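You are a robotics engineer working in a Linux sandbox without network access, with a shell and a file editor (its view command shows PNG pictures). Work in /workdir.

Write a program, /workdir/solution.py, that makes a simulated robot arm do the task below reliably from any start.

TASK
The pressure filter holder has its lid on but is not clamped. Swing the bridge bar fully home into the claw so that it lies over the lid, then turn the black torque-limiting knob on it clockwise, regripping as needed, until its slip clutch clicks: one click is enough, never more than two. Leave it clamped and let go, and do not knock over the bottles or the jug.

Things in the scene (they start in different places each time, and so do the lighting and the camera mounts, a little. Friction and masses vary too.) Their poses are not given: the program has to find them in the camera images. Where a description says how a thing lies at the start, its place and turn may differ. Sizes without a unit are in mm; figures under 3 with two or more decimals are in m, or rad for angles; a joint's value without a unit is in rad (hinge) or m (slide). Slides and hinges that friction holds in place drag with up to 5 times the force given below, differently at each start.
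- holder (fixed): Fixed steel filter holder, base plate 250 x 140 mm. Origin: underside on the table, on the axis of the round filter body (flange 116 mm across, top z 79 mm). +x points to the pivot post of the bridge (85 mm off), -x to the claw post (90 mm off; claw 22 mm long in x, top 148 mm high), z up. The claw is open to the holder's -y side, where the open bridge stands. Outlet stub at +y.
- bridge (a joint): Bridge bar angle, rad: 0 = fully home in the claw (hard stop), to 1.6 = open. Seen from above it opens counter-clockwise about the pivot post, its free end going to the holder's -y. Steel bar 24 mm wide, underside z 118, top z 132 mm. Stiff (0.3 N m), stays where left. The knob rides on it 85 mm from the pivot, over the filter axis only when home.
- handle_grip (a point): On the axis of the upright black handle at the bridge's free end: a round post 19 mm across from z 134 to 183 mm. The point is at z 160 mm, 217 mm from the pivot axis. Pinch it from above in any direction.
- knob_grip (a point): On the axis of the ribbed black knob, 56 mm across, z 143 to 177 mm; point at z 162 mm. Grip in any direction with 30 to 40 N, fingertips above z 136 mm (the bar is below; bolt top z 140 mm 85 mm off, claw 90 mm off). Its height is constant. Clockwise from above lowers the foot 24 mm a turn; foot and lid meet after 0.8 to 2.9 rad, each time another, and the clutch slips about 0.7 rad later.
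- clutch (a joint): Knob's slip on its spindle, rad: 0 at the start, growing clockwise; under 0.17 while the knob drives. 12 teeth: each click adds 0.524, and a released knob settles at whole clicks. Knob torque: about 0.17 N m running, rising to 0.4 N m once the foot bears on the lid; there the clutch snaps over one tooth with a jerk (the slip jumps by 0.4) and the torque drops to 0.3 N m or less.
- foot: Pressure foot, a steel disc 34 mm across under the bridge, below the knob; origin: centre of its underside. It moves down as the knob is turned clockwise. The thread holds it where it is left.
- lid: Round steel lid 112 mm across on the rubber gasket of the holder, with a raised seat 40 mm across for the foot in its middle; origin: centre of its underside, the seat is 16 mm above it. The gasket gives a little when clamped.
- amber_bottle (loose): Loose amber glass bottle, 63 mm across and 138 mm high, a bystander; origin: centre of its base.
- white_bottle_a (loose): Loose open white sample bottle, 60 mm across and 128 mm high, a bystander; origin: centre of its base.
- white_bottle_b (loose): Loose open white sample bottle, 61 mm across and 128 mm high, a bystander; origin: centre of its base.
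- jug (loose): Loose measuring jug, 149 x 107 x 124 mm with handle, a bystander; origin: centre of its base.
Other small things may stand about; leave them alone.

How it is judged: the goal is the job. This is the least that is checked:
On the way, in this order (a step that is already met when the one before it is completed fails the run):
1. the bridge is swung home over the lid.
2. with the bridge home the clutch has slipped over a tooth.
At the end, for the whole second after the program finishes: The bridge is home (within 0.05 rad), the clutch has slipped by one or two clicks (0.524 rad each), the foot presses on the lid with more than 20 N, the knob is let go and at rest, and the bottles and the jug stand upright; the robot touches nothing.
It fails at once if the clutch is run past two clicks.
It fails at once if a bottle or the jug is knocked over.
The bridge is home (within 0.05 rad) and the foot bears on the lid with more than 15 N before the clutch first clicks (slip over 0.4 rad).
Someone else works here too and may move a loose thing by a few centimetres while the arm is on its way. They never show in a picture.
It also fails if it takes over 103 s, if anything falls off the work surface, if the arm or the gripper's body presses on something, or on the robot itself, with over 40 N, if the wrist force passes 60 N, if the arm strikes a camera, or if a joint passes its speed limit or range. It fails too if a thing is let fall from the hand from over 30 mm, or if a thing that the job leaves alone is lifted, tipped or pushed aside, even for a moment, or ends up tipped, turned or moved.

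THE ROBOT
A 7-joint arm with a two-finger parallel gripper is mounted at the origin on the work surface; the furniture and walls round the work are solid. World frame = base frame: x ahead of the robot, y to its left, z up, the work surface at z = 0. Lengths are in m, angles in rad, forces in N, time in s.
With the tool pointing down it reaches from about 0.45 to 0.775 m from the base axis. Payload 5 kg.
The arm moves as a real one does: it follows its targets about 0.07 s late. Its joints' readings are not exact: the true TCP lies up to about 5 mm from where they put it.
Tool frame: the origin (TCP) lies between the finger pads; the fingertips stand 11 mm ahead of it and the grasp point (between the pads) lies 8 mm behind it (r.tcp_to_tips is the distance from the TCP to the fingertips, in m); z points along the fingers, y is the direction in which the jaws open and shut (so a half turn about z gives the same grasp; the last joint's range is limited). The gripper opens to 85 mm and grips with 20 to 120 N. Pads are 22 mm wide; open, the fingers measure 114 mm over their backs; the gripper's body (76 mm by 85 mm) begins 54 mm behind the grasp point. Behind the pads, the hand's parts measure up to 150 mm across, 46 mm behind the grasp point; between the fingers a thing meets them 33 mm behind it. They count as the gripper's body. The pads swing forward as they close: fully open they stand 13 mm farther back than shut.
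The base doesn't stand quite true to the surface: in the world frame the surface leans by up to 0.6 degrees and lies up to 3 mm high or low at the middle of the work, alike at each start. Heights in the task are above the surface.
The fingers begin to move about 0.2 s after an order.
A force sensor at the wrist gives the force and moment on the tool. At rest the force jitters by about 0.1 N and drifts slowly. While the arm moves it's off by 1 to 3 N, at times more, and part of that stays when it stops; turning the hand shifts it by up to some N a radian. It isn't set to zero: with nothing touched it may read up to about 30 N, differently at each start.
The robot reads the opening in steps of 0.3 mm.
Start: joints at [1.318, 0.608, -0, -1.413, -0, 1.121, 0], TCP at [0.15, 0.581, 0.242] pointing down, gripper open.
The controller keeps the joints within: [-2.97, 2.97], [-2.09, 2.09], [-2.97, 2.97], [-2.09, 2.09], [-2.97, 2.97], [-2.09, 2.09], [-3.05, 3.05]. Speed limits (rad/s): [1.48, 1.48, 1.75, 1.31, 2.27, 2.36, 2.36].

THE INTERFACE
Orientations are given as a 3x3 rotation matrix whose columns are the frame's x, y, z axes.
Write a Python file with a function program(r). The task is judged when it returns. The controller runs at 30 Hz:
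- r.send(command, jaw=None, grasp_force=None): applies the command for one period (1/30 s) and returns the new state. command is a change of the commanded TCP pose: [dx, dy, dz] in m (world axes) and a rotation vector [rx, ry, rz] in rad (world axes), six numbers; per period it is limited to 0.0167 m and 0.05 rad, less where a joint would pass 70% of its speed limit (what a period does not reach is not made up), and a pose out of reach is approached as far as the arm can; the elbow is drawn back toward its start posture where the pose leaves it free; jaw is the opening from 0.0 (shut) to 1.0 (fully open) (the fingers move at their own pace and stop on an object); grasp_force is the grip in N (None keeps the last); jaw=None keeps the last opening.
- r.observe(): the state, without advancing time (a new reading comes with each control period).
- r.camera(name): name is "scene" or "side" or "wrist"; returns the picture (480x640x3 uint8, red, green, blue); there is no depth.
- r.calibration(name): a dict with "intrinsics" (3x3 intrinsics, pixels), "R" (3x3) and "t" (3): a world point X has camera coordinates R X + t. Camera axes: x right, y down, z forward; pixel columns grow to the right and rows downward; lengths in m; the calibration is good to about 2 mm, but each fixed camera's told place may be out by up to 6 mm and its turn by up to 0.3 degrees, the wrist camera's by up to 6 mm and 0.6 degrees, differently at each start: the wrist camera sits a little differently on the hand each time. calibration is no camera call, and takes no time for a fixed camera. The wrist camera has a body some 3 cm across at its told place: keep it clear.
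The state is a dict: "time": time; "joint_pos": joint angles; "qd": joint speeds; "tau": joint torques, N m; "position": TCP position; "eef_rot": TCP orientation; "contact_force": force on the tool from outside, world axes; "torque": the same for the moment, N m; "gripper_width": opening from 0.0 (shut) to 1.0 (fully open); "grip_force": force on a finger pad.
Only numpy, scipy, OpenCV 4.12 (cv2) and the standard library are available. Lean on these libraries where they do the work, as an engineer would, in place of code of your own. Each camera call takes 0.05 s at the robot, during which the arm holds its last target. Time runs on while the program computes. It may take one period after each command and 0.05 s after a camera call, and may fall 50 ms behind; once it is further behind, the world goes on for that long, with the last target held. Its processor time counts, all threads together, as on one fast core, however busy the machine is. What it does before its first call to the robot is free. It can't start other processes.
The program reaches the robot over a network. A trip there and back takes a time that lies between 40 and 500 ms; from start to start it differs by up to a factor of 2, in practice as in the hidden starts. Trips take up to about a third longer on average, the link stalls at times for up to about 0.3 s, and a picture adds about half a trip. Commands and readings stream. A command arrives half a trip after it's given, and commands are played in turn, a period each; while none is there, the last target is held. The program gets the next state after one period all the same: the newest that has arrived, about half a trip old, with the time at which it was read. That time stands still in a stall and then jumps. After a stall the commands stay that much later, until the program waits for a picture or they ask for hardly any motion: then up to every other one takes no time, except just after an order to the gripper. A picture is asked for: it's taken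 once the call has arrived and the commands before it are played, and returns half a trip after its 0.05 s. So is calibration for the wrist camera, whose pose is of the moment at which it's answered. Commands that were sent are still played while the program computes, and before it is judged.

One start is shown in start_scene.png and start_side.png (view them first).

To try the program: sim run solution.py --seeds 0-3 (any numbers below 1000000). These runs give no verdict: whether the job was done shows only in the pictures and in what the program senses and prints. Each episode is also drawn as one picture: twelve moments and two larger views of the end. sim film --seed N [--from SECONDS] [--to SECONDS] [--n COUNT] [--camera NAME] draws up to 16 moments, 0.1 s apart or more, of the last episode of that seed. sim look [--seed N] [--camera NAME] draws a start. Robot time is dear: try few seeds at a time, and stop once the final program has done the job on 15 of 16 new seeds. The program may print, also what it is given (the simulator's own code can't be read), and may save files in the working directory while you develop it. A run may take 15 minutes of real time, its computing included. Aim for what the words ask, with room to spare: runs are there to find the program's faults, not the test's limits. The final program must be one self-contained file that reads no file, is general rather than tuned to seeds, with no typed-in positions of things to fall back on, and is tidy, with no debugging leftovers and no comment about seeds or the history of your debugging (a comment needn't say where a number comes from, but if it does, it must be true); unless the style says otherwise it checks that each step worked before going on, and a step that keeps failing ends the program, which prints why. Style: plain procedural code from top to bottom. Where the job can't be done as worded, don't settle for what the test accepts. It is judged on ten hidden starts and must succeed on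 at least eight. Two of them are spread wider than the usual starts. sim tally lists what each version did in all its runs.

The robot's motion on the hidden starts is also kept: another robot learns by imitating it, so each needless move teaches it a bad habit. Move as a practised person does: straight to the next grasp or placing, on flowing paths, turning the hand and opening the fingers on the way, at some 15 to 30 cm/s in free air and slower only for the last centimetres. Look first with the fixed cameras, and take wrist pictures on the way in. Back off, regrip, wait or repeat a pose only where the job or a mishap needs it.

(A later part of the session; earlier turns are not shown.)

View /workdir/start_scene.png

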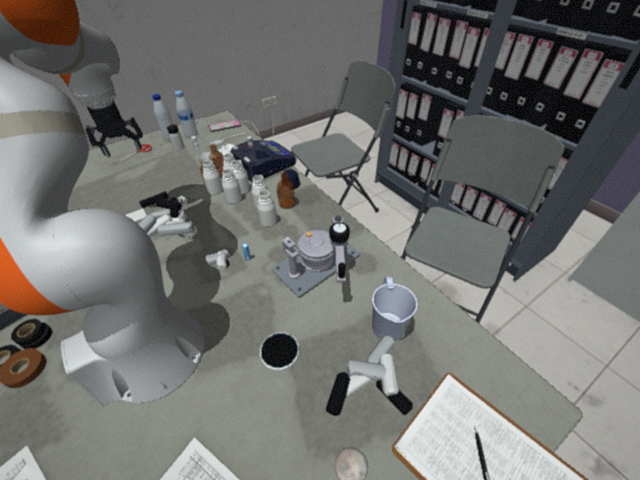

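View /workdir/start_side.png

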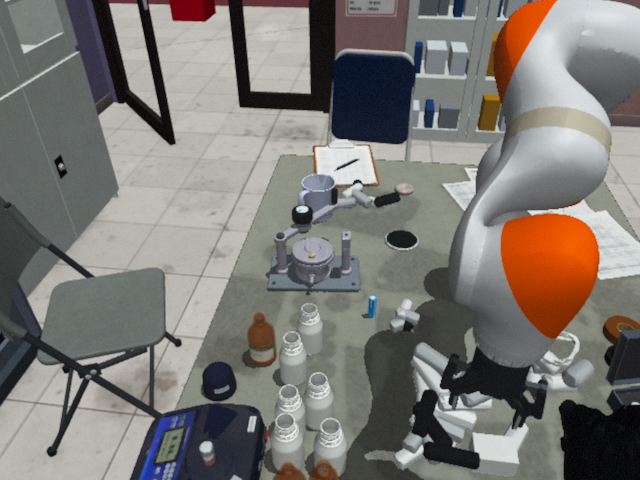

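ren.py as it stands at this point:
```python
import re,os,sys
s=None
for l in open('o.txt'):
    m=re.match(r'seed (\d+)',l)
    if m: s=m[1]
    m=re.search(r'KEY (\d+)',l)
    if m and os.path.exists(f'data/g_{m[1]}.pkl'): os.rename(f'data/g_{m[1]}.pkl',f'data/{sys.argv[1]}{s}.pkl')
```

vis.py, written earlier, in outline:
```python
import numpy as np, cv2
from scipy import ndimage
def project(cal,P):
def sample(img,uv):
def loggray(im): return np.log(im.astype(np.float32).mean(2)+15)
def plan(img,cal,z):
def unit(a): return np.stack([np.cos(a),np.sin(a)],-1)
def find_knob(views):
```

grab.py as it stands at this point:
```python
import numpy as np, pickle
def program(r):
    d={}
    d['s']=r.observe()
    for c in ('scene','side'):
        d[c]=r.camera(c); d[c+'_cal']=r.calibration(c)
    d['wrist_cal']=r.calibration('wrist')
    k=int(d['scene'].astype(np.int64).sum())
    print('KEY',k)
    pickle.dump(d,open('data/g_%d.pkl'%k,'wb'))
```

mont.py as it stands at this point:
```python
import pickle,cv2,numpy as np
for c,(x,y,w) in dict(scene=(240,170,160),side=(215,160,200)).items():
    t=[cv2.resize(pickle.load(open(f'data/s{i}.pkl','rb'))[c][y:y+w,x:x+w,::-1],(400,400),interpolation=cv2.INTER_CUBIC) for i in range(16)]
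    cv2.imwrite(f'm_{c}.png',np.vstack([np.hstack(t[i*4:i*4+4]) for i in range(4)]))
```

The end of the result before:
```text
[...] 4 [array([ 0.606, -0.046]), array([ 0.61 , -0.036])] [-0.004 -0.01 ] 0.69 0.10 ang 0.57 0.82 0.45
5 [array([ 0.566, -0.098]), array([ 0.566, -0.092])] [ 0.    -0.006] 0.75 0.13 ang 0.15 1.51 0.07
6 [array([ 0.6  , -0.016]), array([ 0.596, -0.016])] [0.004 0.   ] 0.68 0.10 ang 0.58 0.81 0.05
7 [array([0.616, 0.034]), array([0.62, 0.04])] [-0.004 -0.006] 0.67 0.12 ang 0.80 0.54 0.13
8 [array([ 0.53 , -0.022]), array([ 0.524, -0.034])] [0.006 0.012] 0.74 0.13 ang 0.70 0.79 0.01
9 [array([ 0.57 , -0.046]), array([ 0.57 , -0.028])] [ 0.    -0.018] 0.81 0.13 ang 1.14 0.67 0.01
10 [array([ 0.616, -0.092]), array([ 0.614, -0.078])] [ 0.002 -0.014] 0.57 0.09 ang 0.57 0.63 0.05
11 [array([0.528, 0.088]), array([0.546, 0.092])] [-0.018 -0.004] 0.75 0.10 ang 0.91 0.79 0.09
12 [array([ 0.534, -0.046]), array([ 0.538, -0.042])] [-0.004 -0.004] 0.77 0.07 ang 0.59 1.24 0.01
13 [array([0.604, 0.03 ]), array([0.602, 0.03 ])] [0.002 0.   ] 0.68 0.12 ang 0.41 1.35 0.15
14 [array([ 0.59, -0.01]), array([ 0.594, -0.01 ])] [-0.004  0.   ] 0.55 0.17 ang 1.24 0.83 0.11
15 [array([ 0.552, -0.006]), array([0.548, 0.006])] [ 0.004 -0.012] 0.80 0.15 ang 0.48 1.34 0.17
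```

```bash
cd /workdir; sed '/^if __name__/,$d' vis.py > e1.py; cat >> e1.py <<'E'
import pickle
from scipy.spatial.transform import Rotation as Rot
def move(r,pose,goal,T,jaw=None):
    p0=pose.copy(); n=int(T*30)
    for i in range(1,n+1):
        u=i/n; s=u*u*(3-2*u); p=p0+(goal-p0)*s; d=p-pose
        st=r.send([*d[:3],0,0,d[3]],jaw); pose[:]=p
    return st
def program(r):
    views=[(loggray(r.camera(c)),r.calibration(c)) for c in('scene','side')]
    k=np.mean(find_knob(views)[0],0)
    s=r.observe(); pose=np.r_[s['position'],np.arctan2(s['eef_rot'][1,0],s['eef_rot'][0,0])]
    shots=[]
    def shot():
        for i in range(6): r.send([0]*6)
        im=r.camera('wrist'); cal=r.calibration('wrist'); s=r.observe(); shots.append((im,cal,s))
        print(np.round(s['position']-pose[:3],4),np.round(s['joint_pos'],2),np.round(s['contact_force'],1),np.round(s['torque'],3))
    y=np.arctan2(k[1],k[0])+2.8
    move(r,pose,np.r_[k+[.02,.04],.28,y],3.3); shot()
    move(r,pose,np.r_[k,.21,y],.8); shot()
    move(r,pose,np.r_[k+[.02,.04],.28,y-1.6],1.8); shot()
    move(r,pose,np.r_[k+[.02,.04],.28,y-3.2],1.8); shot()
    key=int(shots[0][0].sum()); print('KEY',key); pickle.dump(shots,open('data/g_%d.pkl'%key,'wb'))
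E
sim run e1.py --seeds 0-3 > o.txt; cat o.txt; python3 ren.py w; python3 -c "
import pickle,cv2,numpy as np
cv2.imwrite('m.png',np.vstack([np.hstack([s[0][...,::-1] for s in pickle.load(open(f'data/w{i}.pkl','rb'))[:3]]) for i in range(4)]))"
```

View /workdir/m.png

```text
seed 0: ran (13.57 s)
  peaks (forces smoothed over 0.04 s; joint_speed as a share of its limit): {'wrist_N': 4.15, 'joint_speed': 0.57}
  printed:
    [ 0. -0. -0.] [ 0.07  0.54  0.01 -1.42 -0.01  1.18 -2.73] [ 1.5  4.9 -9.7] [ 0.25  -0.102 -0.016]
    [-0.     -0.     -0.0001] [ 0.01  0.57  0.   -1.56 -0.    1.   -2.8 ] [ 1.6  5.1 -9.5] [ 0.258 -0.137 -0.018]
    [ 0. -0. -0.] [ 0.23  0.55 -0.23 -1.42  0.13  1.19 -1.22] [ 3.   5.7 -9.3] [ 0.135 -0.186 -0.047]
    [ 0.  0. -0.] [ 0.3   0.56 -0.34 -1.42  0.19  1.19  0.33] [ 4.   4.3 -9.4] [ 0.061 -0.089 -0.004]
    KEY 96649866
seed 1: ran (13.16 s)
  peaks (forces smoothed over 0.04 s; joint_speed as a share of its limit): {'wrist_N': 2.96, 'joint_speed': 0.57}
  printed:
    [ 0. -0. -0.] [ 0.03  0.54 -0.   -1.42  0.    1.18 -2.73] [ 1.  -4.1 -2.5] [-0.046 -0.037  0.06 ]
    [ 0. -0. -0.] [-0.03  0.58 -0.01 -1.56  0.01  1.01 -2.8 ] [ 0.8 -4.2 -2.4] [-0.057 -0.037  0.042]
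    [ 0.  0. -0.] [ 0.19  0.55 -0.24 -1.42  0.13  1.19 -1.22] [ 0.7 -5.4 -2.4] [-0.061  0.002 -0.054]
    [ 0. -0.  0.] [ 0.26  0.56 -0.34 -1.42  0.19  1.19  0.33] [-0.2 -5.2 -2.4] [-0.013  0.033 -0.074]
    KEY 106589023
seed 2: ran (12.47 s)
  peaks (forces smoothed over 0.04 s; joint_speed as a share of its limit): {'wrist_N': 2.6, 'joint_speed': 0.58}
  printed:
    [ 0. -0. -0.] [ 0.    0.56 -0.01 -1.38  0.01  1.19 -2.73] [-0.1 -1.8 -7.8] [-0.099  0.046 -0.003]
    [ 0.0001 -0.     -0.    ] [-0.06  0.6  -0.01 -1.52  0.01  1.02 -2.81] [-0.3 -1.8 -7.8] [-0.091  0.047 -0.006]
    [ 0.0001 -0.     -0.    ] [ 0.15  0.57 -0.24 -1.38  0.14  1.2  -1.23] [-0.2 -2.  -7.9] [ 0.068  0.093 -0.031]
    [ 0.0001 -0.     -0.    ] [ 0.22  0.58 -0.34 -1.38  0.2   1.21  0.33] [-0.5 -2.3 -8.1] [ 0.124 -0.073  0.012]
    KEY 101444628
seed 3: ran (14.19 s)
  peaks (forces smoothed over 0.04 s; joint_speed as a share of its limit): {'wrist_N': 4.0, 'joint_speed': 0.58}
  printed:
    [ 0.  0. -0.] [ 0.08  0.37 -0.08 -1.68  0.03  1.1  -2.74] [ 2.2 -0.  -0. ] [-0.007 -0.024 -0.01 ]
    [ 0.  0. -0.] [-0.01  0.42 -0.07 -1.81  0.03  0.91 -2.83] [2.2 0.  0.2] [ 0.012 -0.031 -0.025]
    [ 0. -0. -0.] [ 0.21  0.38 -0.24 -1.68  0.1   1.1  -1.2 ] [ 2.4 -0.1  0. ] [-0.015 -0.03  -0.028]
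    [ 0.  0. -0.] [ 0.27  0.38 -0.33 -1.68  0.14  1.1   0.37] [ 2.5 -0.4 -0.1] [-0.01  -0.03   0.007]
    KEY 113289612
seed 0 drawn, picture: /workdir/pics/film_22_0.png
seed 1 drawn, picture: /workdir/pics/film_22_1.png
seed 2 drawn, picture: /workdir/pics/film_22_2.png
seed 3 drawn, picture: /workdir/pics/film_22_3.png
4 run
```

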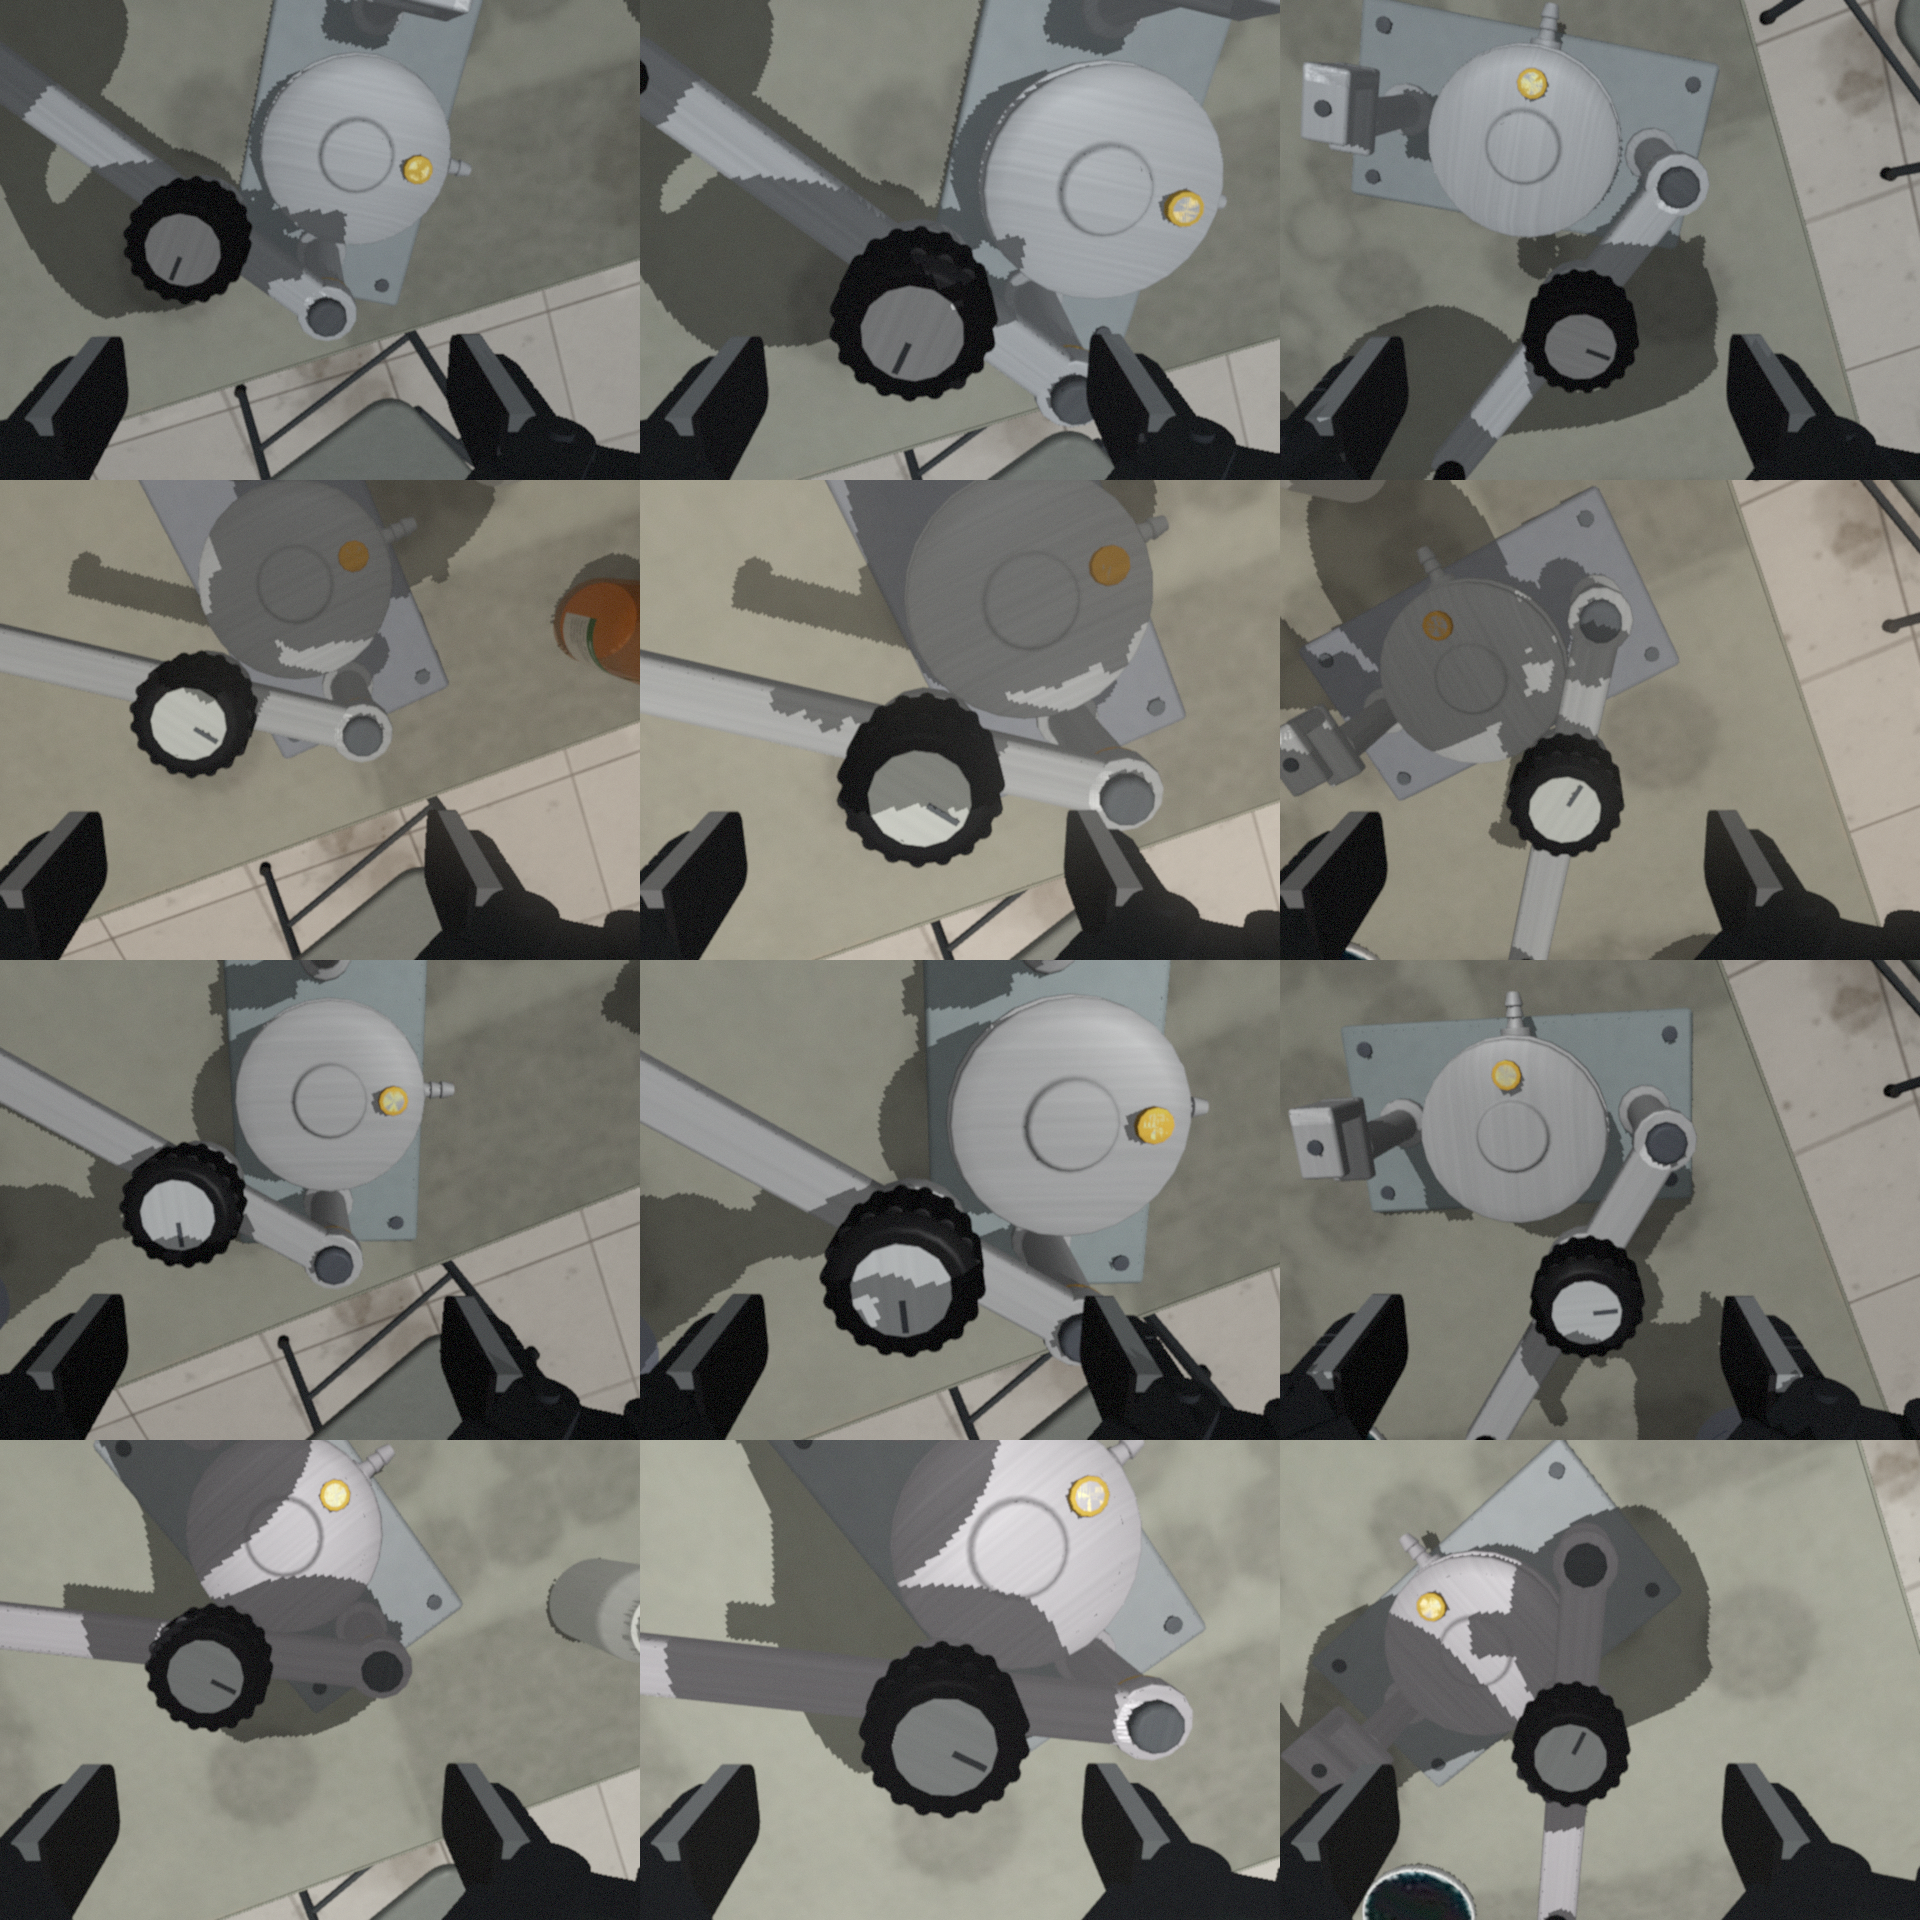

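```bash
cd /workdir; cat > wv.py <<'E'
from vis import *
import pickle
from scipy.optimize import least_squares, minimize
from scipy.spatial.transform import Rotation as Rot
np.set_printoptions(precision=2,suppress=True,linewidth=150)
def bright(view,P):
    g,cal=view; uv=project(cal,P).astype(np.float32)
    return cv2.remap(g,uv.reshape(-1,uv.shape[-2],2),None,cv2.INTER_LINEAR,borderMode=cv2.BORDER_REPLICATE).reshape(uv.shape[:-1])
def grid(c,reach,step,dims=2):
    a=np.arange(-reach,reach+step/2,step); ax=[a]*dims+[[0]]*(3-dims)
    return c+np.stack(np.meshgrid(*ax),-1).reshape(-1,3)
U=np.c_[unit(np.arange(40)*np.pi/20),np.zeros(40)]
def circ(view,C,r,kind,w):
    i=bright(view,C[:,None]+(r-w)*U); o=bright(view,C[:,None]+(r+w)*U)
    if kind=='light': return np.tanh((i-o)/1.).mean(1)
    if kind=='dark': return np.tanh((o-i)/.3).mean(1)
    return np.tanh((np.minimum(i,o)-bright(view,C[:,None]+r*U))/.08).mean(1)
def find(view,c,r,kind,reach=.025):
    for re,st,w in((reach,.001,.002),(.002,.0001,.0015 if kind=='ring' else .0006)):
        C=grid(c,re,st); s=circ(view,C,r,kind,w); c=C[s.argmax()]
    return c,s.max()
def padpts(w,tip=-.002,hy=.0425,hx=.011):
    I=[];O=[]
    for y in(-hy,hy):
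        for x in np.linspace(-.008,.008,8): I.append([x,y,tip-w*2.5]);O.append([x,y,tip+w*2.5])
        for z in np.linspace(-.003,-.024,8):
            for sg in(-1,1): I.append([sg*(hx-w),y,tip+z]);O.append([sg*(hx+w),y,tip+z])
    return np.array(I),np.array(O)
if __name__=='__main__':
  tiles=[]
  for s,(ang,psi) in enumerate([(.55,-.55),(.93,.1),(.62,-.4),(1.05,.2)]):
    sh=pickle.load(open(f'data/w{s}.pkl','rb')); k0=sh[1][2]['position'][:2]; obs=[]
    for n,(im,cal,st) in enumerate(sh):
        v=(cv2.GaussianBlur(loggray(im),(0,0),.8),cal)
        k,a=find(v,np.r_[k0,.177],.017,'light'); p,b=find(v,np.r_[k[:2]+.085*unit(ang),.14],.01,'dark',.012); c,cc=find(v,np.r_[p[:2]-.085*unit(psi),.097],.02,'ring')
        rs=[]
        for q,r,kind in((k,.017,'light'),(p,.01,'dark'),(c,.02,'ring')):
            R=r+np.arange(-.002,.002,.0001); rs.append(R[np.argmax([circ(v,q[None],x,kind,.0006 if kind!='ring' else .0015)[0] for x in R])]*1e3)
        print(s,n,k[:2]*1e3,p[:2]*1e3,c[:2]*1e3,np.array([a,b,cc]),np.array(rs),'%.1f %.1f'%(np.linalg.norm((k-p)[:2])*1e3,np.linalg.norm((c-p)[:2])*1e3))
        for j,(q,sc) in enumerate(((k,a),(p,b),(c,cc))):
            if sc>.35: obs.append((n,j,project(cal,q)))
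        if n==0: X0=np.r_[k,p,c]
    def calof(x,n):
        cal,st=sh[n][1:]; C=-cal['R'].T@cal['t']+st['eef_rot']@x[:3]; R=Rot.from_rotvec(x[3:6]).as_matrix()@cal['R']
        return dict(intrinsics=cal['intrinsics'],R=R,t=-R@C)
    def res(x): return np.r_[np.concatenate([project(calof(x,n),x[6+3*j:9+3*j])-u for n,j,u in obs]),x[:3]/.004*.5,x[3:6]/.005*.5]
    o=least_squares(res,np.r_[np.zeros(6),X0],x_scale=.001,loss='soft_l1'); x=o.x
    print(' BA mount',x[:3]*1e3,np.degrees(x[3:6]),x[6:]*1e3,'rms',np.std(o.fun))
    for n in range(4):
        im,cal,st=sh[n]; v=(cv2.GaussianBlur(loggray(im),(0,0),.8),cal); c=np.zeros(3)
        for re,stp,w in((.008,.001,.001),(.0015,.00025,.0004)):
            I,O=padpts(w); D=grid(c,re,stp,3)
            f=lambda P:bright(v,(P-D[:,None])@st['eef_rot'].T+st['position'])
            sc=np.tanh(f(O)-f(I)).mean(1); c=D[sc.argmax()]
        v=(v[0],calof(np.r_[c,0,0,0],n))
        print('  pads',c*1e3,sc.max(), 'knob err',(find(v,X0[:3],.017,'light')[0]-x[6:9])*1e3)
    im=cv2.resize(sh[0][0][300:,:,::-1],None,fx=2.5,fy=2.5); im=(255*(im/255)**.5).astype(np.uint8); st=sh[0][2]
    for cal,col in((calof(x,0),(0,0,255)),(calof(np.r_[c,0,0,0],0),(0,255,0))):
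      for u in project(cal,padpts(0)[0]@st['eef_rot'].T+st['position']): cv2.circle(im,tuple(((u+.5-[0,300])*2.5).astype(int)),2,col,-1)
    tiles.append(im)
  cv2.imwrite('m.png',np.vstack(tiles))
E
python3 wv.py
```

View /workdir/m.png

```text
0 0 [575.49  -0.85] [643.26  47.08] [573.29  88.81] [ 0.68  0.5  -0.08] [17.4 10.5 20.2] 83.0 81.5
0 1 [576.19  -0.25] [642.66  45.88] [573.49  89.11] [ 0.7   0.41 -0.01] [17.5 10.4 20. ] 80.9 81.6
0 2 [570.39  -6.75] [641.86  42.18] [569.49  84.11] [ 0.67  0.57 -0.08] [17.4 10.9 20.1] 86.6 83.6
0 3 [564.59  -1.25] [637.16  45.48] [563.69  89.11] [ 0.72  0.69 -0.01] [17.3 10.8 20.1] 86.3 85.4
 BA mount [ 5.16 -3.33 -0.01] [ 0.14 -0.27  0.01] [570.21  -0.85 178.66 641.8   45.85 134.34 573.29  88.81  97.  ] rms 0.4631871135133223
  pads [ 3.   -3.25  2.5 ] 0.4440267 knob err [ 0.79 -1.3  -1.66]
  pads [ 2.   -3.25  2.25] 0.43455803 knob err [ 1.99 -1.3  -1.66]
  pads [ 2.   -3.    2.25] 0.40571716 knob err [-1.51 -1.8  -1.66]
  pads [ 2.   -3.25  2.25] 0.389365 knob err [-1.71  2.   -1.66]
1 0 [572.41 -25.65] [618.53  45.49] [537.45  39.  ] [0.7  0.45 0.01] [17.2 10.7 20.4] 84.8 81.3
1 1 [572.71 -25.45] [617.03  43.79] [536.75  38.1 ] [0.72 0.48 0.02] [17.3 10.1 20.2] 82.2 80.5
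1 2 [565.41 -23.75] [615.03  48.29] [529.45  40.2 ] [0.69 0.44 0.01] [17.3 10.9 20.2] 87.5 86.0
1 3 [567.61 -16.55] [618.33  51.39] [530.85  48.5 ] [ 0.6   0.43 -0.03] [17.1 10.4 20.3] 84.8 87.5
 BA mount [ 3.36  3.05 -0.  ] [-0.03 -0.01  0.06] [570.03 -20.94 178.61 619.21  49.32 132.13 537.45  39.    97.  ] rms 0.20322866943235263
  pads [1.75 2.75 1.5 ] 0.43394783 knob err [ 1.48 -1.01 -1.61]
  pads [1.75 2.75 1.25] 0.41693428 knob err [ 1.58 -1.01 -1.61]
  pads [1.5  2.75 1.25] 0.42925718 knob err [-1.22 -2.01 -1.61]
  pads [1.5  2.75 1.  ] 0.42546332 knob err [-1.92  1.29 -1.61]
2 0 [583.77 -52.24] [649.25  -1.15] [574.16  29.75] [0.78 0.5  0.07] [17.1 10.5 20.1] 83.1 81.2
2 1 [584.07 -53.04] [648.15  -3.15] [573.66  28.85] [0.84 0.43 0.07] [17.1 10.1 20. ] 81.2 81.1
2 2 [578.27 -58.44] [647.45  -6.95] [569.56  23.25] [0.76 0.51 0.14] [17.2 10.9 20.1] 86.2 83.5
2 3 [572.27 -52.54] [641.65  -3.35] [562.86  28.55] [0.76 0.73 0.09] [17.2 10.7 20.3] 85.0 85.0
 BA mount [ 6.99 -1.87 -0.01] [0.31 0.15 0.27] [578.24 -53.03 176.05 647.37  -2.45 131.91 574.16  29.75  97.  ] rms 0.4064962158766626
  pads [ 3.   -2.25 -0.25] 0.50968677 knob err [ 1.93 -0.21  0.95]
  pads [ 3.   -2.25  0.25] 0.47875047 knob err [ 2.03 -0.81  0.95]
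  pads [ 3.   -2.25 -0.25] 0.47166348 knob err [-0.77 -1.91  0.95]
  pads [ 3.75 -2.25 -0.5 ] 0.4636642 knob err [-1.77  0.79  0.95]
3 0 [492.41 -24.79] [532.1   50.44] [451.6   29.65] [ 0.63  0.51 -0.06] [17.4 10.6 20.2] 85.1 83.1
3 1 [493.11 -24.29] [531.2   49.54] [435.4   54.15] [ 0.63  0.5  -0.  ] [17.5 10.6 19.8] 83.1 95.9
3 2 [490.51 -26.89] [533.2   49.04] [427.1   44.35] [0.6  0.69 0.02] [17.4 10.7 19.8] 87.1 106.2
3 3 [488.51 -24.79] [532.2   48.24] [449.7   29.15] [ 0.63  0.52 -0.05] [17.3 10.6 20.1] 85.1 84.7
 BA mount [ 0.57 -1.13 -0.  ] [-0.03 -0.05 -0.05] [490.69 -24.34 180.37 532.6   49.88 135.56 451.6   29.65  97.  ] rms 0.12124893674008319
  pads [-1.  -1.5  3. ] 0.4663309 knob err [ 1.42 -1.35 -3.37]
  pads [-1.  -1.5  3. ] 0.46905482 knob err [ 1.52 -1.25 -3.37]
  pads [-1.5 -1.5  3. ] 0.44092932 knob err [-1.48 -2.05 -3.37]
  pads [-0.75 -1.5   2.75] 0.39097777 knob err [-1.28  1.15 -3.37]
```

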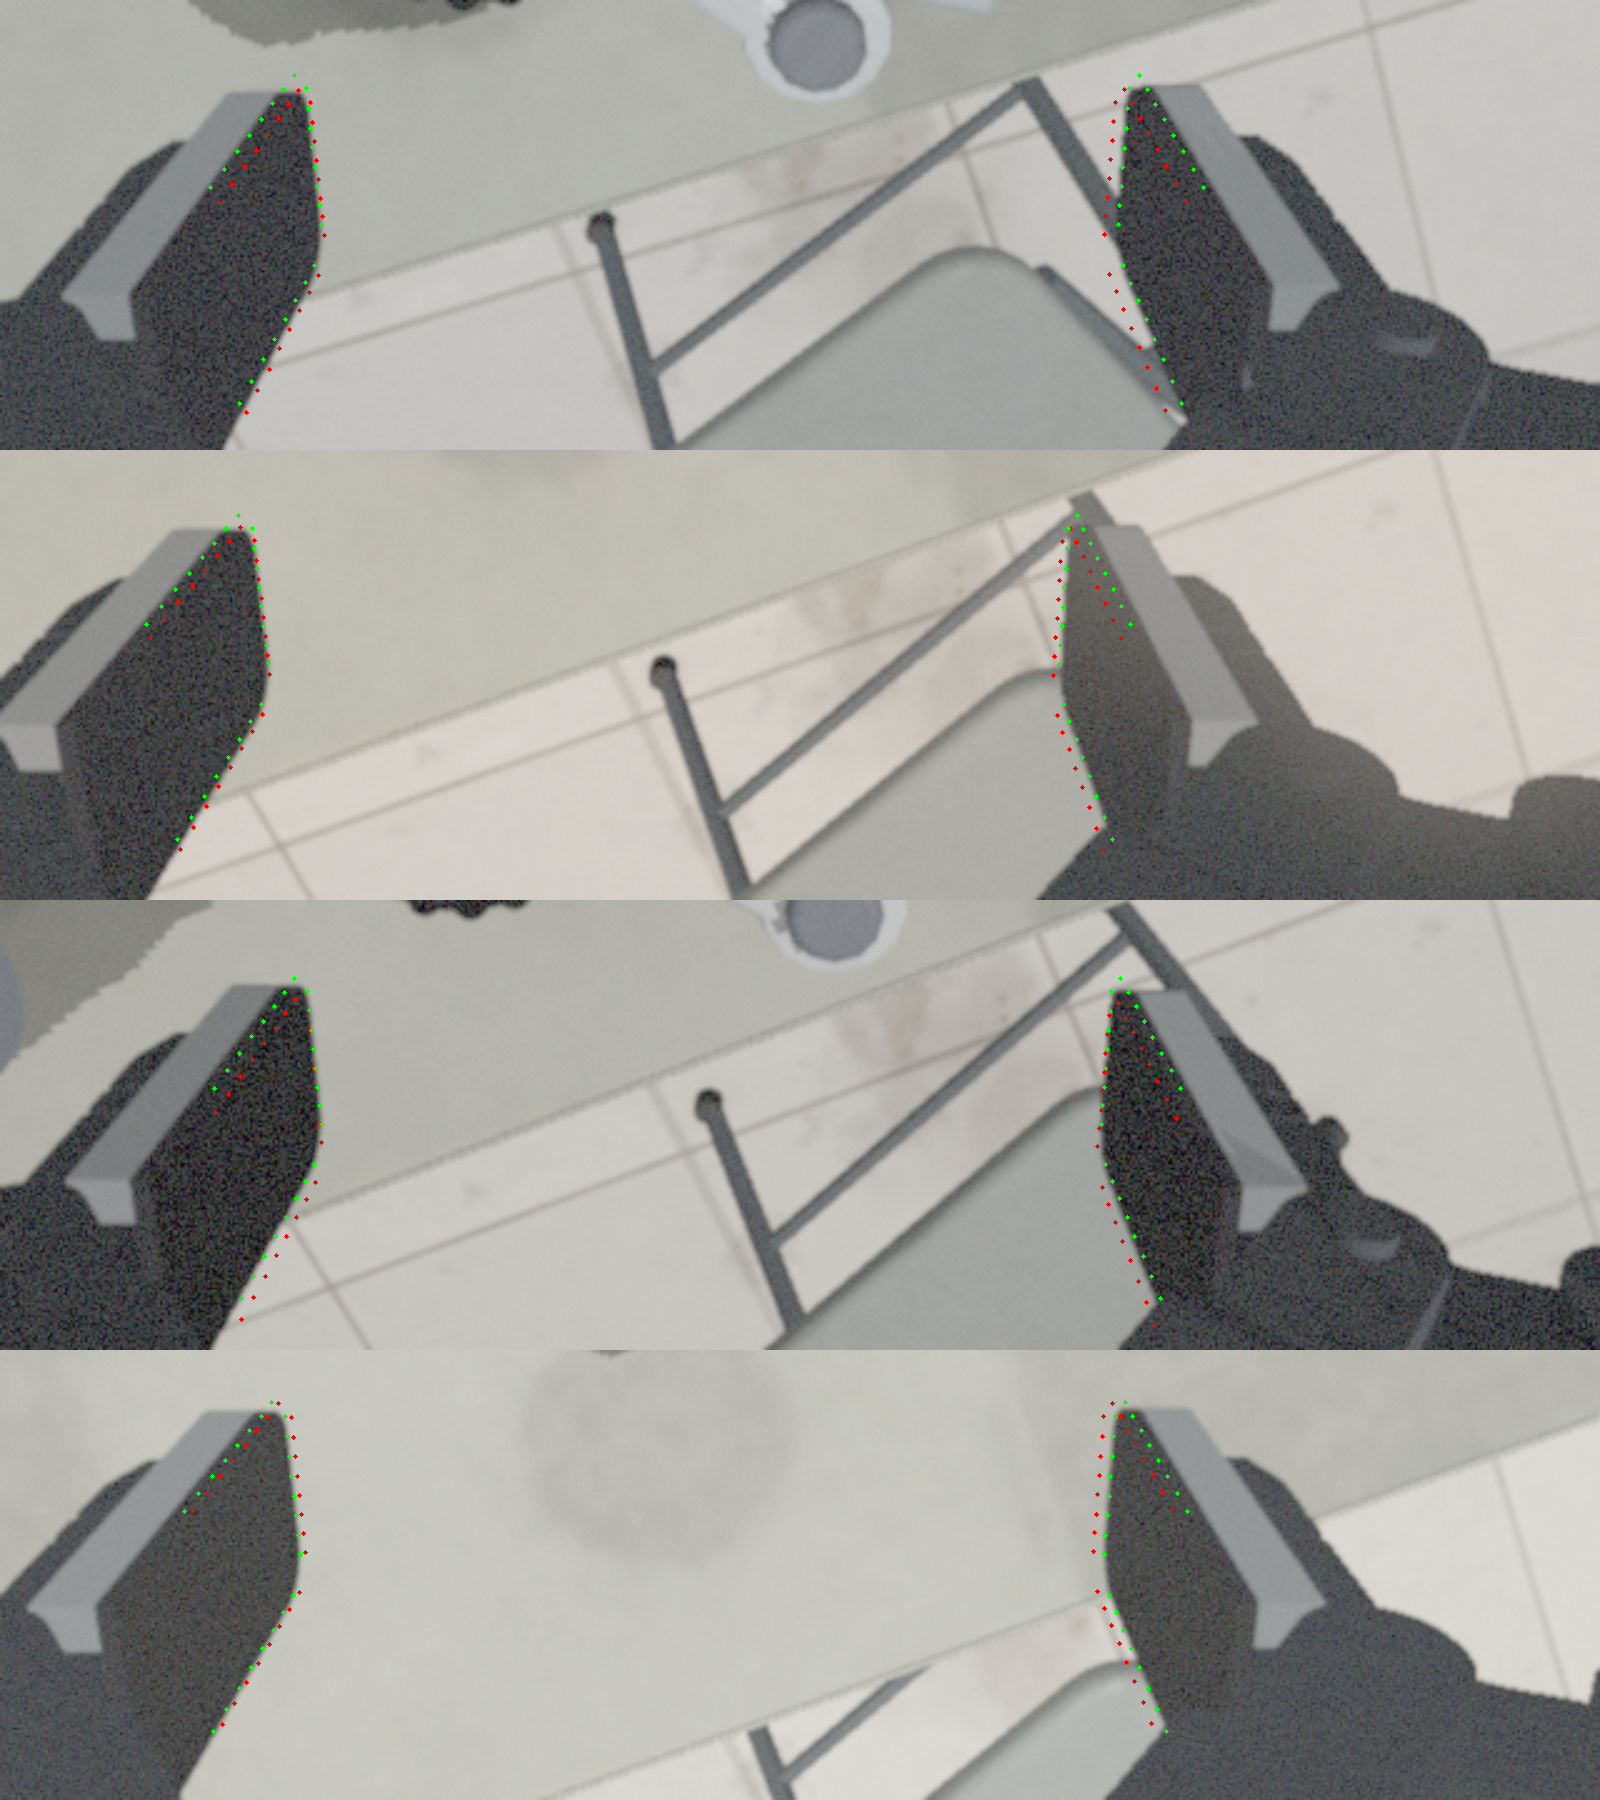

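```bash
cd /workdir; cat > ba.py <<'E'
from wv import *
def yellow(im):
    f=im.astype(np.float32); return np.log((f[...,0]+f[...,1])/2+15)-np.log(f[...,2]+15)
S=[];OBS=[];X=[]
for s,(ang,psi) in enumerate([(.58,-.54),(.96,.08),(.63,-.39),(1.05,.24)]):
    sh=pickle.load(open(f'data/w{s}.pkl','rb')); S.append(sh); k0=sh[1][2]['position'][:2]
    for n,(im,cal,st) in enumerate(sh):
        v=(cv2.GaussianBlur(loggray(im),(0,0),.8),cal)
        k,a=find(v,np.r_[k0,.177],.0173,'light'); p,b=find(v,np.r_[k[:2]+.085*unit(ang),.135],.0108,'dark',.012); c,cc=find(v,np.r_[p[:2]-.085*unit(psi),.092],.0204,'ring',.005)
        u,uu=find((cv2.GaussianBlur(yellow(im),(0,0),.8)*2,cal),np.r_[c[:2]+.036*unit(psi+np.pi/2),.10],.008,'light',.01)
        for j,q in enumerate((k,p,c,u)): OBS.append((s,n,j,project(cal,q)))
        R=np.arange(.006,.01,.0001); print(s,n,uu,R[np.argmax([circ((yellow(im)*2,cal),u[None],x,'light',.0006)[0] for x in R])])
    X+= [0]*6+[p[0],p[1],0,ang,psi]
def calof(x,cal,st):
    C=-cal['R'].T@cal['t']+st['eef_rot']@x[:3]; R=Rot.from_rotvec(x[3:6]).as_matrix()@cal['R']
    return dict(intrinsics=cal['intrinsics'],R=R,t=-R@C)
def pts(x,g):
    p=x[6:8];dz,a,ps=x[8:11]; c=p-.085*unit(ps)
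    return np.array([[*(p-.085*unit(a)),g[0]+dz],[*p,g[1]+dz],[*c,g[2]+dz],[*(c+g[4]*unit(ps+np.pi/2)+g[5]*unit(ps)),g[3]+dz]])
def res(z):
    g=z[:6];xs=z[6:].reshape(-1,11)
    return np.r_[np.concatenate([project(calof(xs[s],*S[s][n][1:]),pts(xs[s],g)[j])-u for s,n,j,u in OBS]),(xs[:,:3]/.004*.5).ravel(),(xs[:,3:6]/.005*.5).ravel(),xs[:,8]/.002*.5]
o=least_squares(res,np.r_[.177,.135,.092,.1,.036,0,X],x_scale=.001,loss='soft_l1'); g=o.x[:6]; xs=o.x[6:].reshape(-1,11)
print(g*1e3,np.std(o.fun)); print(xs*1e3)
for hy in(.0425,.043,.0435):
  for hx in(.0105,.011,.0115):
    E=[];Sc=[]
    for s in range(4):
      for n in (0,2,3):
        im,cal,st=S[s][n]; v=(cv2.GaussianBlur(loggray(im),(0,0),.8),cal); c=np.zeros(3)
        for re,stp,w in((.008,.001,.001),(.0015,.00025,.0004)):
            I,O=padpts(w,hy=hy,hx=hx); D=grid(c,re,stp,3)
            f=lambda P:bright(v,(P-D[:,None])@st['eef_rot'].T+st['position'])
            sc=np.tanh(f(O)-f(I)).mean(1); c=D[sc.argmax()]
        cl=calof(np.r_[c,0,0,0],cal,st); uv=np.array([u for a,b,j,u in OBS if (a,b)==(s,n)])
        q=least_squares(lambda y:(project(cl,pts(np.r_[np.zeros(6),y],g))-uv)[[0,1,3]].ravel(),xs[s,6:]).x
        e=pts(np.r_[np.zeros(6),q],g)-pts(xs[s],g)
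        E.append(np.r_[e[0]@st['eef_rot'],e[2]@st['eef_rot'],q[3:]-xs[s,9:]]*1e3);Sc.append(sc.max())
    print(hy,hx,np.mean(Sc).round(3),np.mean(E,0),np.std(E,0))
E
python3 ba.py
```

```text
0 0 0.7203089 0.008400000000000006
0 1 0.56469643 0.008500000000000008
0 2 0.7940097 0.008200000000000006
0 3 0.58769405 0.008600000000000007
1 0 0.66310555 0.008200000000000006
1 1 0.59997904 0.008400000000000006
1 2 0.6538559 0.008400000000000006
1 3 0.5636445 0.008600000000000007
2 0 0.7806858 0.008200000000000006
2 1 0.7027508 0.008500000000000008
2 2 0.8073096 0.008200000000000006
2 3 0.67513657 0.008400000000000006
3 0 0.80827963 0.008100000000000007
3 1 0.75609934 0.008400000000000006
3 2 0.6775769 0.008400000000000006
3 3 0.4886663 0.008600000000000007
[179.   135.42  96.19 100.07  36.91  -0.16] 0.7716816958173943
[[   3.44   -2.87    0.5    -3.18   -3.46   -0.63  641.74   45.72    0.13  574.91 -535.55]
 [   1.21    3.34   -0.21   -9.39    0.42    3.91  619.     49.12   -0.05  963.01   74.05]
 [   5.     -0.71   -1.47   -1.17    6.92    3.57  647.19   -2.63   -0.36  628.5  -387.18]
 [  -0.46   -0.88    1.13   -5.05   -0.5     0.89  532.62   49.89    0.28 1058.25  266.45]]
0.0425 0.0105 0.426 [-0.56 -0.38  0.12 -1.   -0.44  0.12 -3.83  1.65] [0.4  0.65 0.74 0.34 0.88 0.74 7.14 2.84]
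0.0425 0.011 0.439 [-1.45 -0.36  0.17 -1.9  -0.42  0.17 -3.83  1.65] [0.54 0.57 0.77 0.47 0.8  0.77 7.14 2.84]
0.0425 0.0115 0.514 [-1.64 -0.44  0.35 -2.09 -0.51  0.35 -3.83  1.65] [0.43 0.71 0.78 0.33 0.91 0.78 7.14 2.84]
0.043 0.0105 0.426 [ 0.38 -0.32 -1.42 -0.07 -0.38 -1.42 -3.83  1.65] [0.41 0.68 0.73 0.3  0.91 0.73 7.14 2.84]
0.043 0.011 0.434 [-0.2  -0.28 -1.29 -0.65 -0.34 -1.29 -3.83  1.65] [0.59 0.64 0.76 0.56 0.87 0.76 7.14 2.84]
0.043 0.0115 0.506 [-0.79 -0.32 -1.21 -1.23 -0.38 -1.21 -3.83  1.65] [0.39 0.68 0.77 0.27 0.91 0.77 7.14 2.84]
0.0435 0.0105 0.413 [ 1.36 -0.21 -2.98  0.91 -0.28 -2.98 -3.83  1.65] [0.38 0.68 0.79 0.27 0.91 0.79 7.14 2.84]
0.0435 0.011 0.426 [ 0.92 -0.19 -2.79  0.47 -0.26 -2.79 -3.83  1.65] [0.54 0.68 0.75 0.51 0.94 0.75 7.14 2.84]
0.0435 0.0115 0.479 [ 0.07 -0.23 -2.69 -0.38 -0.3  -2.69 -3.83  1.65] [0.39 0.68 0.82 0.32 0.92 0.82 7.14 2.84]
```

```bash
cd /workdir; cat > head.py <<'E'
"""Clamp the pressure filter holder.

The hand takes the knob once, with the wrist wound back. In that one grip it swings the
bridge against the stop in the claw and turns the knob until the clutch clicks. (At home
the bridge's handle is often too near the robot's base to be reached from above.)

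A pose is [x, y, z, yaw] of the TCP with the tool pointing down. A view is (image, calibration).
"""
import cv2
import numpy as np
from scipy import ndimage
from scipy.interpolate import BPoly
from scipy.optimize import least_squares

DT = 1 / 30

# The holder (m): distances from the pivot axis, and the round parts seen from above.
KNOB_ARM = 0.085
HANDLE_ARM = 0.217
KNOB_WIDTH = 0.056
CAP_Z, CAP_RADIUS = 0.179, 0.0172       # light cap of the knob
BOLT_Z, BOLT_RADIUS = 0.1354, 0.0108    # dark head of the pivot bolt
NUT_Z, NUT_RADIUS = 0.100, 0.0083       # brass nut on the lid
NUT_OFFSET = 0.037                      # from the filter axis, to the holder's +y

# The hand (m): full opening, and the inner face of an open pad in the tool frame.
JAW_SPAN = 0.085
PAD_X, PAD_Y, PAD_TIP = 0.0115, 0.043, -0.001


def require(condition, why):
    if not condition:
        raise RuntimeError(why)


def heading(angle):
    """Level unit vector(s) at the given angle(s) from the world's x."""
    return np.stack([np.cos(angle), np.sin(angle), np.zeros_like(angle)], axis=-1)


def up(height):
    return np.array([0.0, 0.0, height])


def wrap(angle):
    return (angle + np.pi) % (2 * np.pi) - np.pi


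def cap_at(pivot, bar):
    """pivot: foot of the pivot axis on the table; bar: direction from the knob to the pivot."""
    return pivot - KNOB_ARM * heading(bar) + up(CAP_Z)


def nut_at(pivot, home):
    """home: direction of the holder's +x, which is the bar's direction at the stop."""
    return pivot - KNOB_ARM * heading(home) + NUT_OFFSET * heading(home + np.pi / 2) + up(NUT_Z)


# ---------------------------------------------------------------- seeing

def lightness(picture):
    """Log brightness, so that differences hardly depend on the lighting."""
    return cv2.GaussianBlur(np.log(picture.mean(axis=2, dtype=np.float32) + 15), (0, 0), 0.6)


def yellowness(picture):
    logs = np.log(picture[..., 1:].astype(np.float32) + 40)
    return cv2.GaussianBlur(logs[..., 0] - logs[..., 1], (0, 0), 0.6)


def project(calibration, points):
    pixels = (points @ calibration["R"].T + calibration["t"]) @ calibration["intrinsics"].T
    return pixels[..., :2] / pixels[..., 2:]


def sample(view, points):
    """Image values at an (n, m, 3) array of world points."""
    image, calibration = view
    pixels = project(calibration, points.reshape(-1, 3)).astype(np.float32)
    return cv2.remap(image, pixels.reshape(*points.shape[:2], 2), None, cv2.INTER_LINEAR,
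                     borderMode=cv2.BORDER_REPLICATE)


def grid(centre, reach, step, level=True):
    """Points round a centre: a level square, or else a cube."""
    axis = np.arange(-reach, reach + step / 2, step)
    return centre + np.stack(np.meshgrid(axis, axis, [0.0] if level else axis), axis=-1).reshape(-1, 3)


def find_caps(views):
    """The light cap in its black ring, where each fixed camera puts it."""
    cell, slack = 0.002, 7      # slack: cells by which a camera may be off
    x, y = np.meshgrid(np.arange(0.25, 0.9, cell), np.arange(-0.45, 0.45, cell))
    plane = np.dstack([x, y, np.full_like(x, CAP_Z)])
    radius = cell * np.hypot(*np.mgrid[-14:15, -14:15])
    disc, ring = radius < 0.012, (radius > 0.021) & (radius < 0.025)
    scores = []
    for view in views:
        plan = sample(view, plane)
        rim = cv2.filter2D(plan, -1, ring / ring.sum())
        spread = np.sqrt(np.maximum(cv2.filter2D(plan ** 2, -1, ring / ring.sum()) - rim ** 2, 0))
        scores.append(cv2.filter2D(plan, -1, disc / disc.sum()) - rim - spread)
    agreed = np.min([ndimage.maximum_filter(score, 2 * slack + 1) for score in scores], axis=0)
    require(agreed.max() > 0.15, "the fixed cameras do not show the knob")
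    best = plane.reshape(-1, 3)[agreed.argmax()]
    near = np.abs(plane - best).max(axis=2) < (slack + 0.5) * cell
    return [plane[near][score[near].argmax()] for score in scores]


def stands_out(view, points, gap):
    """How much higher the image is at the points than on both sides of them, as the camera looks."""
    camera = -view[1]["R"].T @ view[1]["t"]
    aside = np.cross(points - camera, up(1))
    aside *= gap / np.linalg.norm(aside, axis=-1, keepdims=True)
    middle, left, right = (sample(view, points + k * aside).mean(axis=1) for k in (0, -1, 1))
    return middle - np.maximum(left, right)


def best_angle(angles, scores, why):
    """The angle near which all the cameras score well."""
    agreed = np.min([ndimage.maximum_filter1d(score, 7) for score in scores], axis=0)
    require(agreed.max() > 0.05, why)
    return angles[ndimage.uniform_filter1d(agreed, 7).argmax()]


def survey(r):
    """Rough pivot, bar direction and home direction from the fixed cameras."""
    shots = [(r.camera(name), r.calibration(name)) for name in ("scene", "side")]
    views = [(lightness(picture), calibration) for picture, calibration in shots]
    caps = find_caps(views)

    bars = np.arange(-np.pi, np.pi, 0.01)
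    post = np.linspace(up(0.142 - CAP_Z), up(0), 6)
    handles = (KNOB_ARM - HANDLE_ARM) * heading(bars)[:, None] + post
    scores = [stands_out((-image, calibration), cap + handles, 0.016)
              for (image, calibration), cap in zip(views, caps)]
    bar = best_angle(bars, scores, "the fixed cameras do not show the bridge's handle")

    pivots = [cap + KNOB_ARM * heading(bar) - up(CAP_Z) for cap in caps]
    homes = bar - np.arange(0.0, 1.7, 0.01)
    scores = [stands_out((yellowness(picture), calibration), nut_at(pivot, homes)[:, None], 0.016)
              for (picture, calibration), pivot in zip(shots, pivots)]
    home = best_angle(homes, scores, "the fixed cameras do not show the lid")
    return np.mean(pivots, axis=0), bar, home


def true_up_wrist_camera(image, calibration, state):
    """Shift the told camera place until the outlines of the dark, open pads fall where they are seen."""
    across, along = np.linspace(-0.008, 0.008, 8), PAD_TIP - np.linspace(0.003, 0.024, 8)
    outline = [([x, y, PAD_TIP], [0, 0, 2.5]) for y in (-PAD_Y, PAD_Y) for x in across]
    outline += [([side * PAD_X, y, z], [side, 0, 0]) for y in (-PAD_Y, PAD_Y) for side in (-1, 1) for z in along]
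    edges, outward = np.swapaxes(outline, 0, 1) @ state["eef_rot"].T
    view, shift = (image, calibration), np.zeros(3)
    for reach, step, gap in ((0.009, 0.001, 0.001), (0.0015, 0.00025, 0.0004)):
        shifts = grid(shift, reach, step, level=False)
        points = state["position"] + edges - shifts[:, None]
        score = np.tanh(sample(view, points + gap * outward) - sample(view, points - gap * outward)).mean(axis=1)
        shift = shifts[score.argmax()]
    require(score.max() > 0.1, "the wrist camera does not show the fingers")
    return dict(calibration, t=calibration["t"] - calibration["R"] @ shift)


def find_disc(view, guess, reach, radius, name):
    """Centre of the level disc, higher in the image than its surround, that lies near the guess."""
    spokes = heading(np.linspace(0, 2 * np.pi, 40, endpoint=False))
    for span, step, gap in ((reach, 0.001, 0.0015), (0.002, 0.0001, 0.0006)):
        centres = grid(guess, span, step)[:, None]
        contrast = sample(view, centres + (radius - gap) * spokes) - sample(view, centres + (radius + gap) * spokes)
        score = np.arcsinh(contrast / 0.1).mean(axis=1)
        guess = centres[score.argmax(), 0]
    require(score.max() > 0.4, f"the wrist camera does not show the {name}")
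    return guess


def inspect(r, pivot, bar, home):
    """Exact pivot, bar direction and home direction from a wrist picture."""
    picture = r.camera("wrist")
    calibration = r.calibration("wrist")
    light = lightness(picture)
    calibration = true_up_wrist_camera(light, calibration, r.observe())
    cap = find_disc((light, calibration), cap_at(pivot, bar), 0.028, CAP_RADIUS, "knob")
    pivot = pivot + cap - cap_at(pivot, bar)
    bolt = find_disc((-light, calibration), pivot + up(BOLT_Z), 0.012, BOLT_RADIUS, "pivot bolt")
    nut = find_disc((yellowness(picture), calibration), nut_at(pivot, home), 0.025, NUT_RADIUS, "lid")
    seen = project(calibration, np.array([cap, bolt, nut]))

    def misfit(v):
        marks = np.array([cap_at(v[:3], v[3]), v[:3] + up(BOLT_Z), nut_at(v[:3], v[4])])
        return np.r_[(project(calibration, marks) - seen).ravel(), v[2] / 0.01]

    fit = least_squares(misfit, np.r_[pivot, bar, home])
    require(np.abs(fit.fun).max() < 3, "the wrist picture does not fit the holder's shape")
    return fit.x[:3], fit.x[3], fit.x[4]
E
cat > off.py <<'E'
import pickle,sys,time,glob,numpy as np
src=open(sys.argv[1]).read()
import re
src=re.sub(r'require\((\w+\.max\(\)) > ',r'print("%.2f"%\1,end=" "); require(\1 > ',src).replace('require(np.abs(fit.fun)','print("fit %.2f"%np.abs(fit.fun).max(),end=" "); require(np.abs(fit.fun)')
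exec(src); np.set_printoptions(precision=4,suppress=True)
class R:
    def __init__(s,d): s.d=d
    def camera(s,n): return s.d[n]
    def calibration(s,n): return s.d[n+'_cal']
    def observe(s): return s.d['s']
for i in range(16):
    d=pickle.load(open(f'data/s{i}.pkl','rb')); t=time.process_time(); o=survey(R(d)); print(i,o[0],'%.2f %.2f swing %.2f'%(o[1],o[2],o[1]-o[2]),'handle r %.3f knob r %.3f'%(np.linalg.norm(o[0]-.217*heading(o[2])),np.linalg.norm(o[0]-.085*heading(o[2]))),'t %.2f'%(time.process_time()-t))
    if i<4:
        d['wrist'],d['wrist_cal'],d['s']=pickle.load(open(f'data/w{i}.pkl','rb'))[0]; t=time.process_time(); print('   ',inspect(R(d),*o),time.process_time()-t)
E
python3 off.py head.py
```

```text
0.64 0.73 0.23 0 [0.638  0.0506 0.    ] 0.54 -0.53 swing 1.07 handle r 0.479 knob r 0.572 t 0.69
0.52 3.07 2.00 2.15 fit 0.15     (array([ 0.6425,  0.0441, -0.0002]), np.float64(0.567910978030246), np.float64(-0.5255131225108032)) 1.143279486
0.74 1.20 0.22 1 [0.6132 0.048  0.    ] 0.97 0.07 swing 0.90 handle r 0.398 knob r 0.530 t 0.63
0.51 2.95 1.73 1.70 fit 0.22     (array([0.62  , 0.0483, 0.0007]), np.float64(0.9497014059117601), np.float64(0.07630485681409448)) 0.9729938100000002
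0.70 1.25 0.38 2 [0.6427 0.0103 0.    ] 0.65 -0.38 swing 1.03 handle r 0.451 knob r 0.565 t 0.88
0.61 3.09 2.07 2.23 fit 0.15     (array([ 0.6481, -0.0023,  0.0011]), np.float64(0.6166458948434096), np.float64(-0.3856531042446182)) 1.0952284490000004
0.74 1.32 0.28 3 [0.5254 0.0453 0.    ] 1.09 0.29 swing 0.80 handle r 0.318 knob r 0.444 t 0.72
0.56 2.88 2.01 2.19 fit 0.16     (array([0.5339, 0.0487, 0.0007]), np.float64(1.0476997175453775), np.float64(0.2723540872677238)) 0.9063628080000008
0.63 0.83 0.32 4 [0.6801 0.004  0.    ] 0.56 -0.45 swing 1.01 handle r 0.495 knob r 0.605 t 0.71
0.65 1.51 0.35 5 [ 0.6491 -0.0824  0.    ] 0.15 -0.59 swing 0.74 handle r 0.471 knob r 0.580 t 0.71
0.61 0.82 0.37 6 [0.6672 0.0309 0.    ] 0.60 -0.19 swing 0.79 handle r 0.460 knob r 0.586 t 0.74
0.59 0.55 0.26 7 [0.6763 0.0979 0.    ] 0.80 -0.07 swing 0.87 handle r 0.474 knob r 0.601 t 0.64
0.69 0.81 0.24 8 [0.5889 0.0292 0.    ] 0.74 -0.48 swing 1.22 handle r 0.417 knob r 0.518 t 0.68
0.73 0.73 0.38 9 [0.6046 0.0402 0.    ] 1.14 0.05 swing 1.09 handle r 0.389 knob r 0.521 t 0.73
0.51 0.62 0.28 10 [ 0.6837 -0.0378  0.    ] 0.59 -0.41 swing 1.00 handle r 0.487 knob r 0.606 t 0.70
0.67 0.79 0.26 11 [0.5906 0.156  0.    ] 0.89 0.10 swing 0.79 handle r 0.398 knob r 0.527 t 0.75
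0.70 1.31 0.13 12 [0.6072 0.0025 0.    ] 0.58 -0.28 swing 0.86 handle r 0.404 knob r 0.526 t 0.69
0.61 1.38 0.32 13 [0.68   0.0628 0.    ] 0.41 -0.40 swing 0.81 handle r 0.502 knob r 0.609 t 0.75
0.48 0.80 0.25 14 [0.6147 0.0706 0.    ] 1.29 0.25 swing 1.04 handle r 0.405 knob r 0.535 t 0.75
0.71 1.42 0.21 15 [0.627  0.0361 0.    ] 0.44 -0.54 swing 0.98 handle r 0.465 knob r 0.560 t 0.60
```

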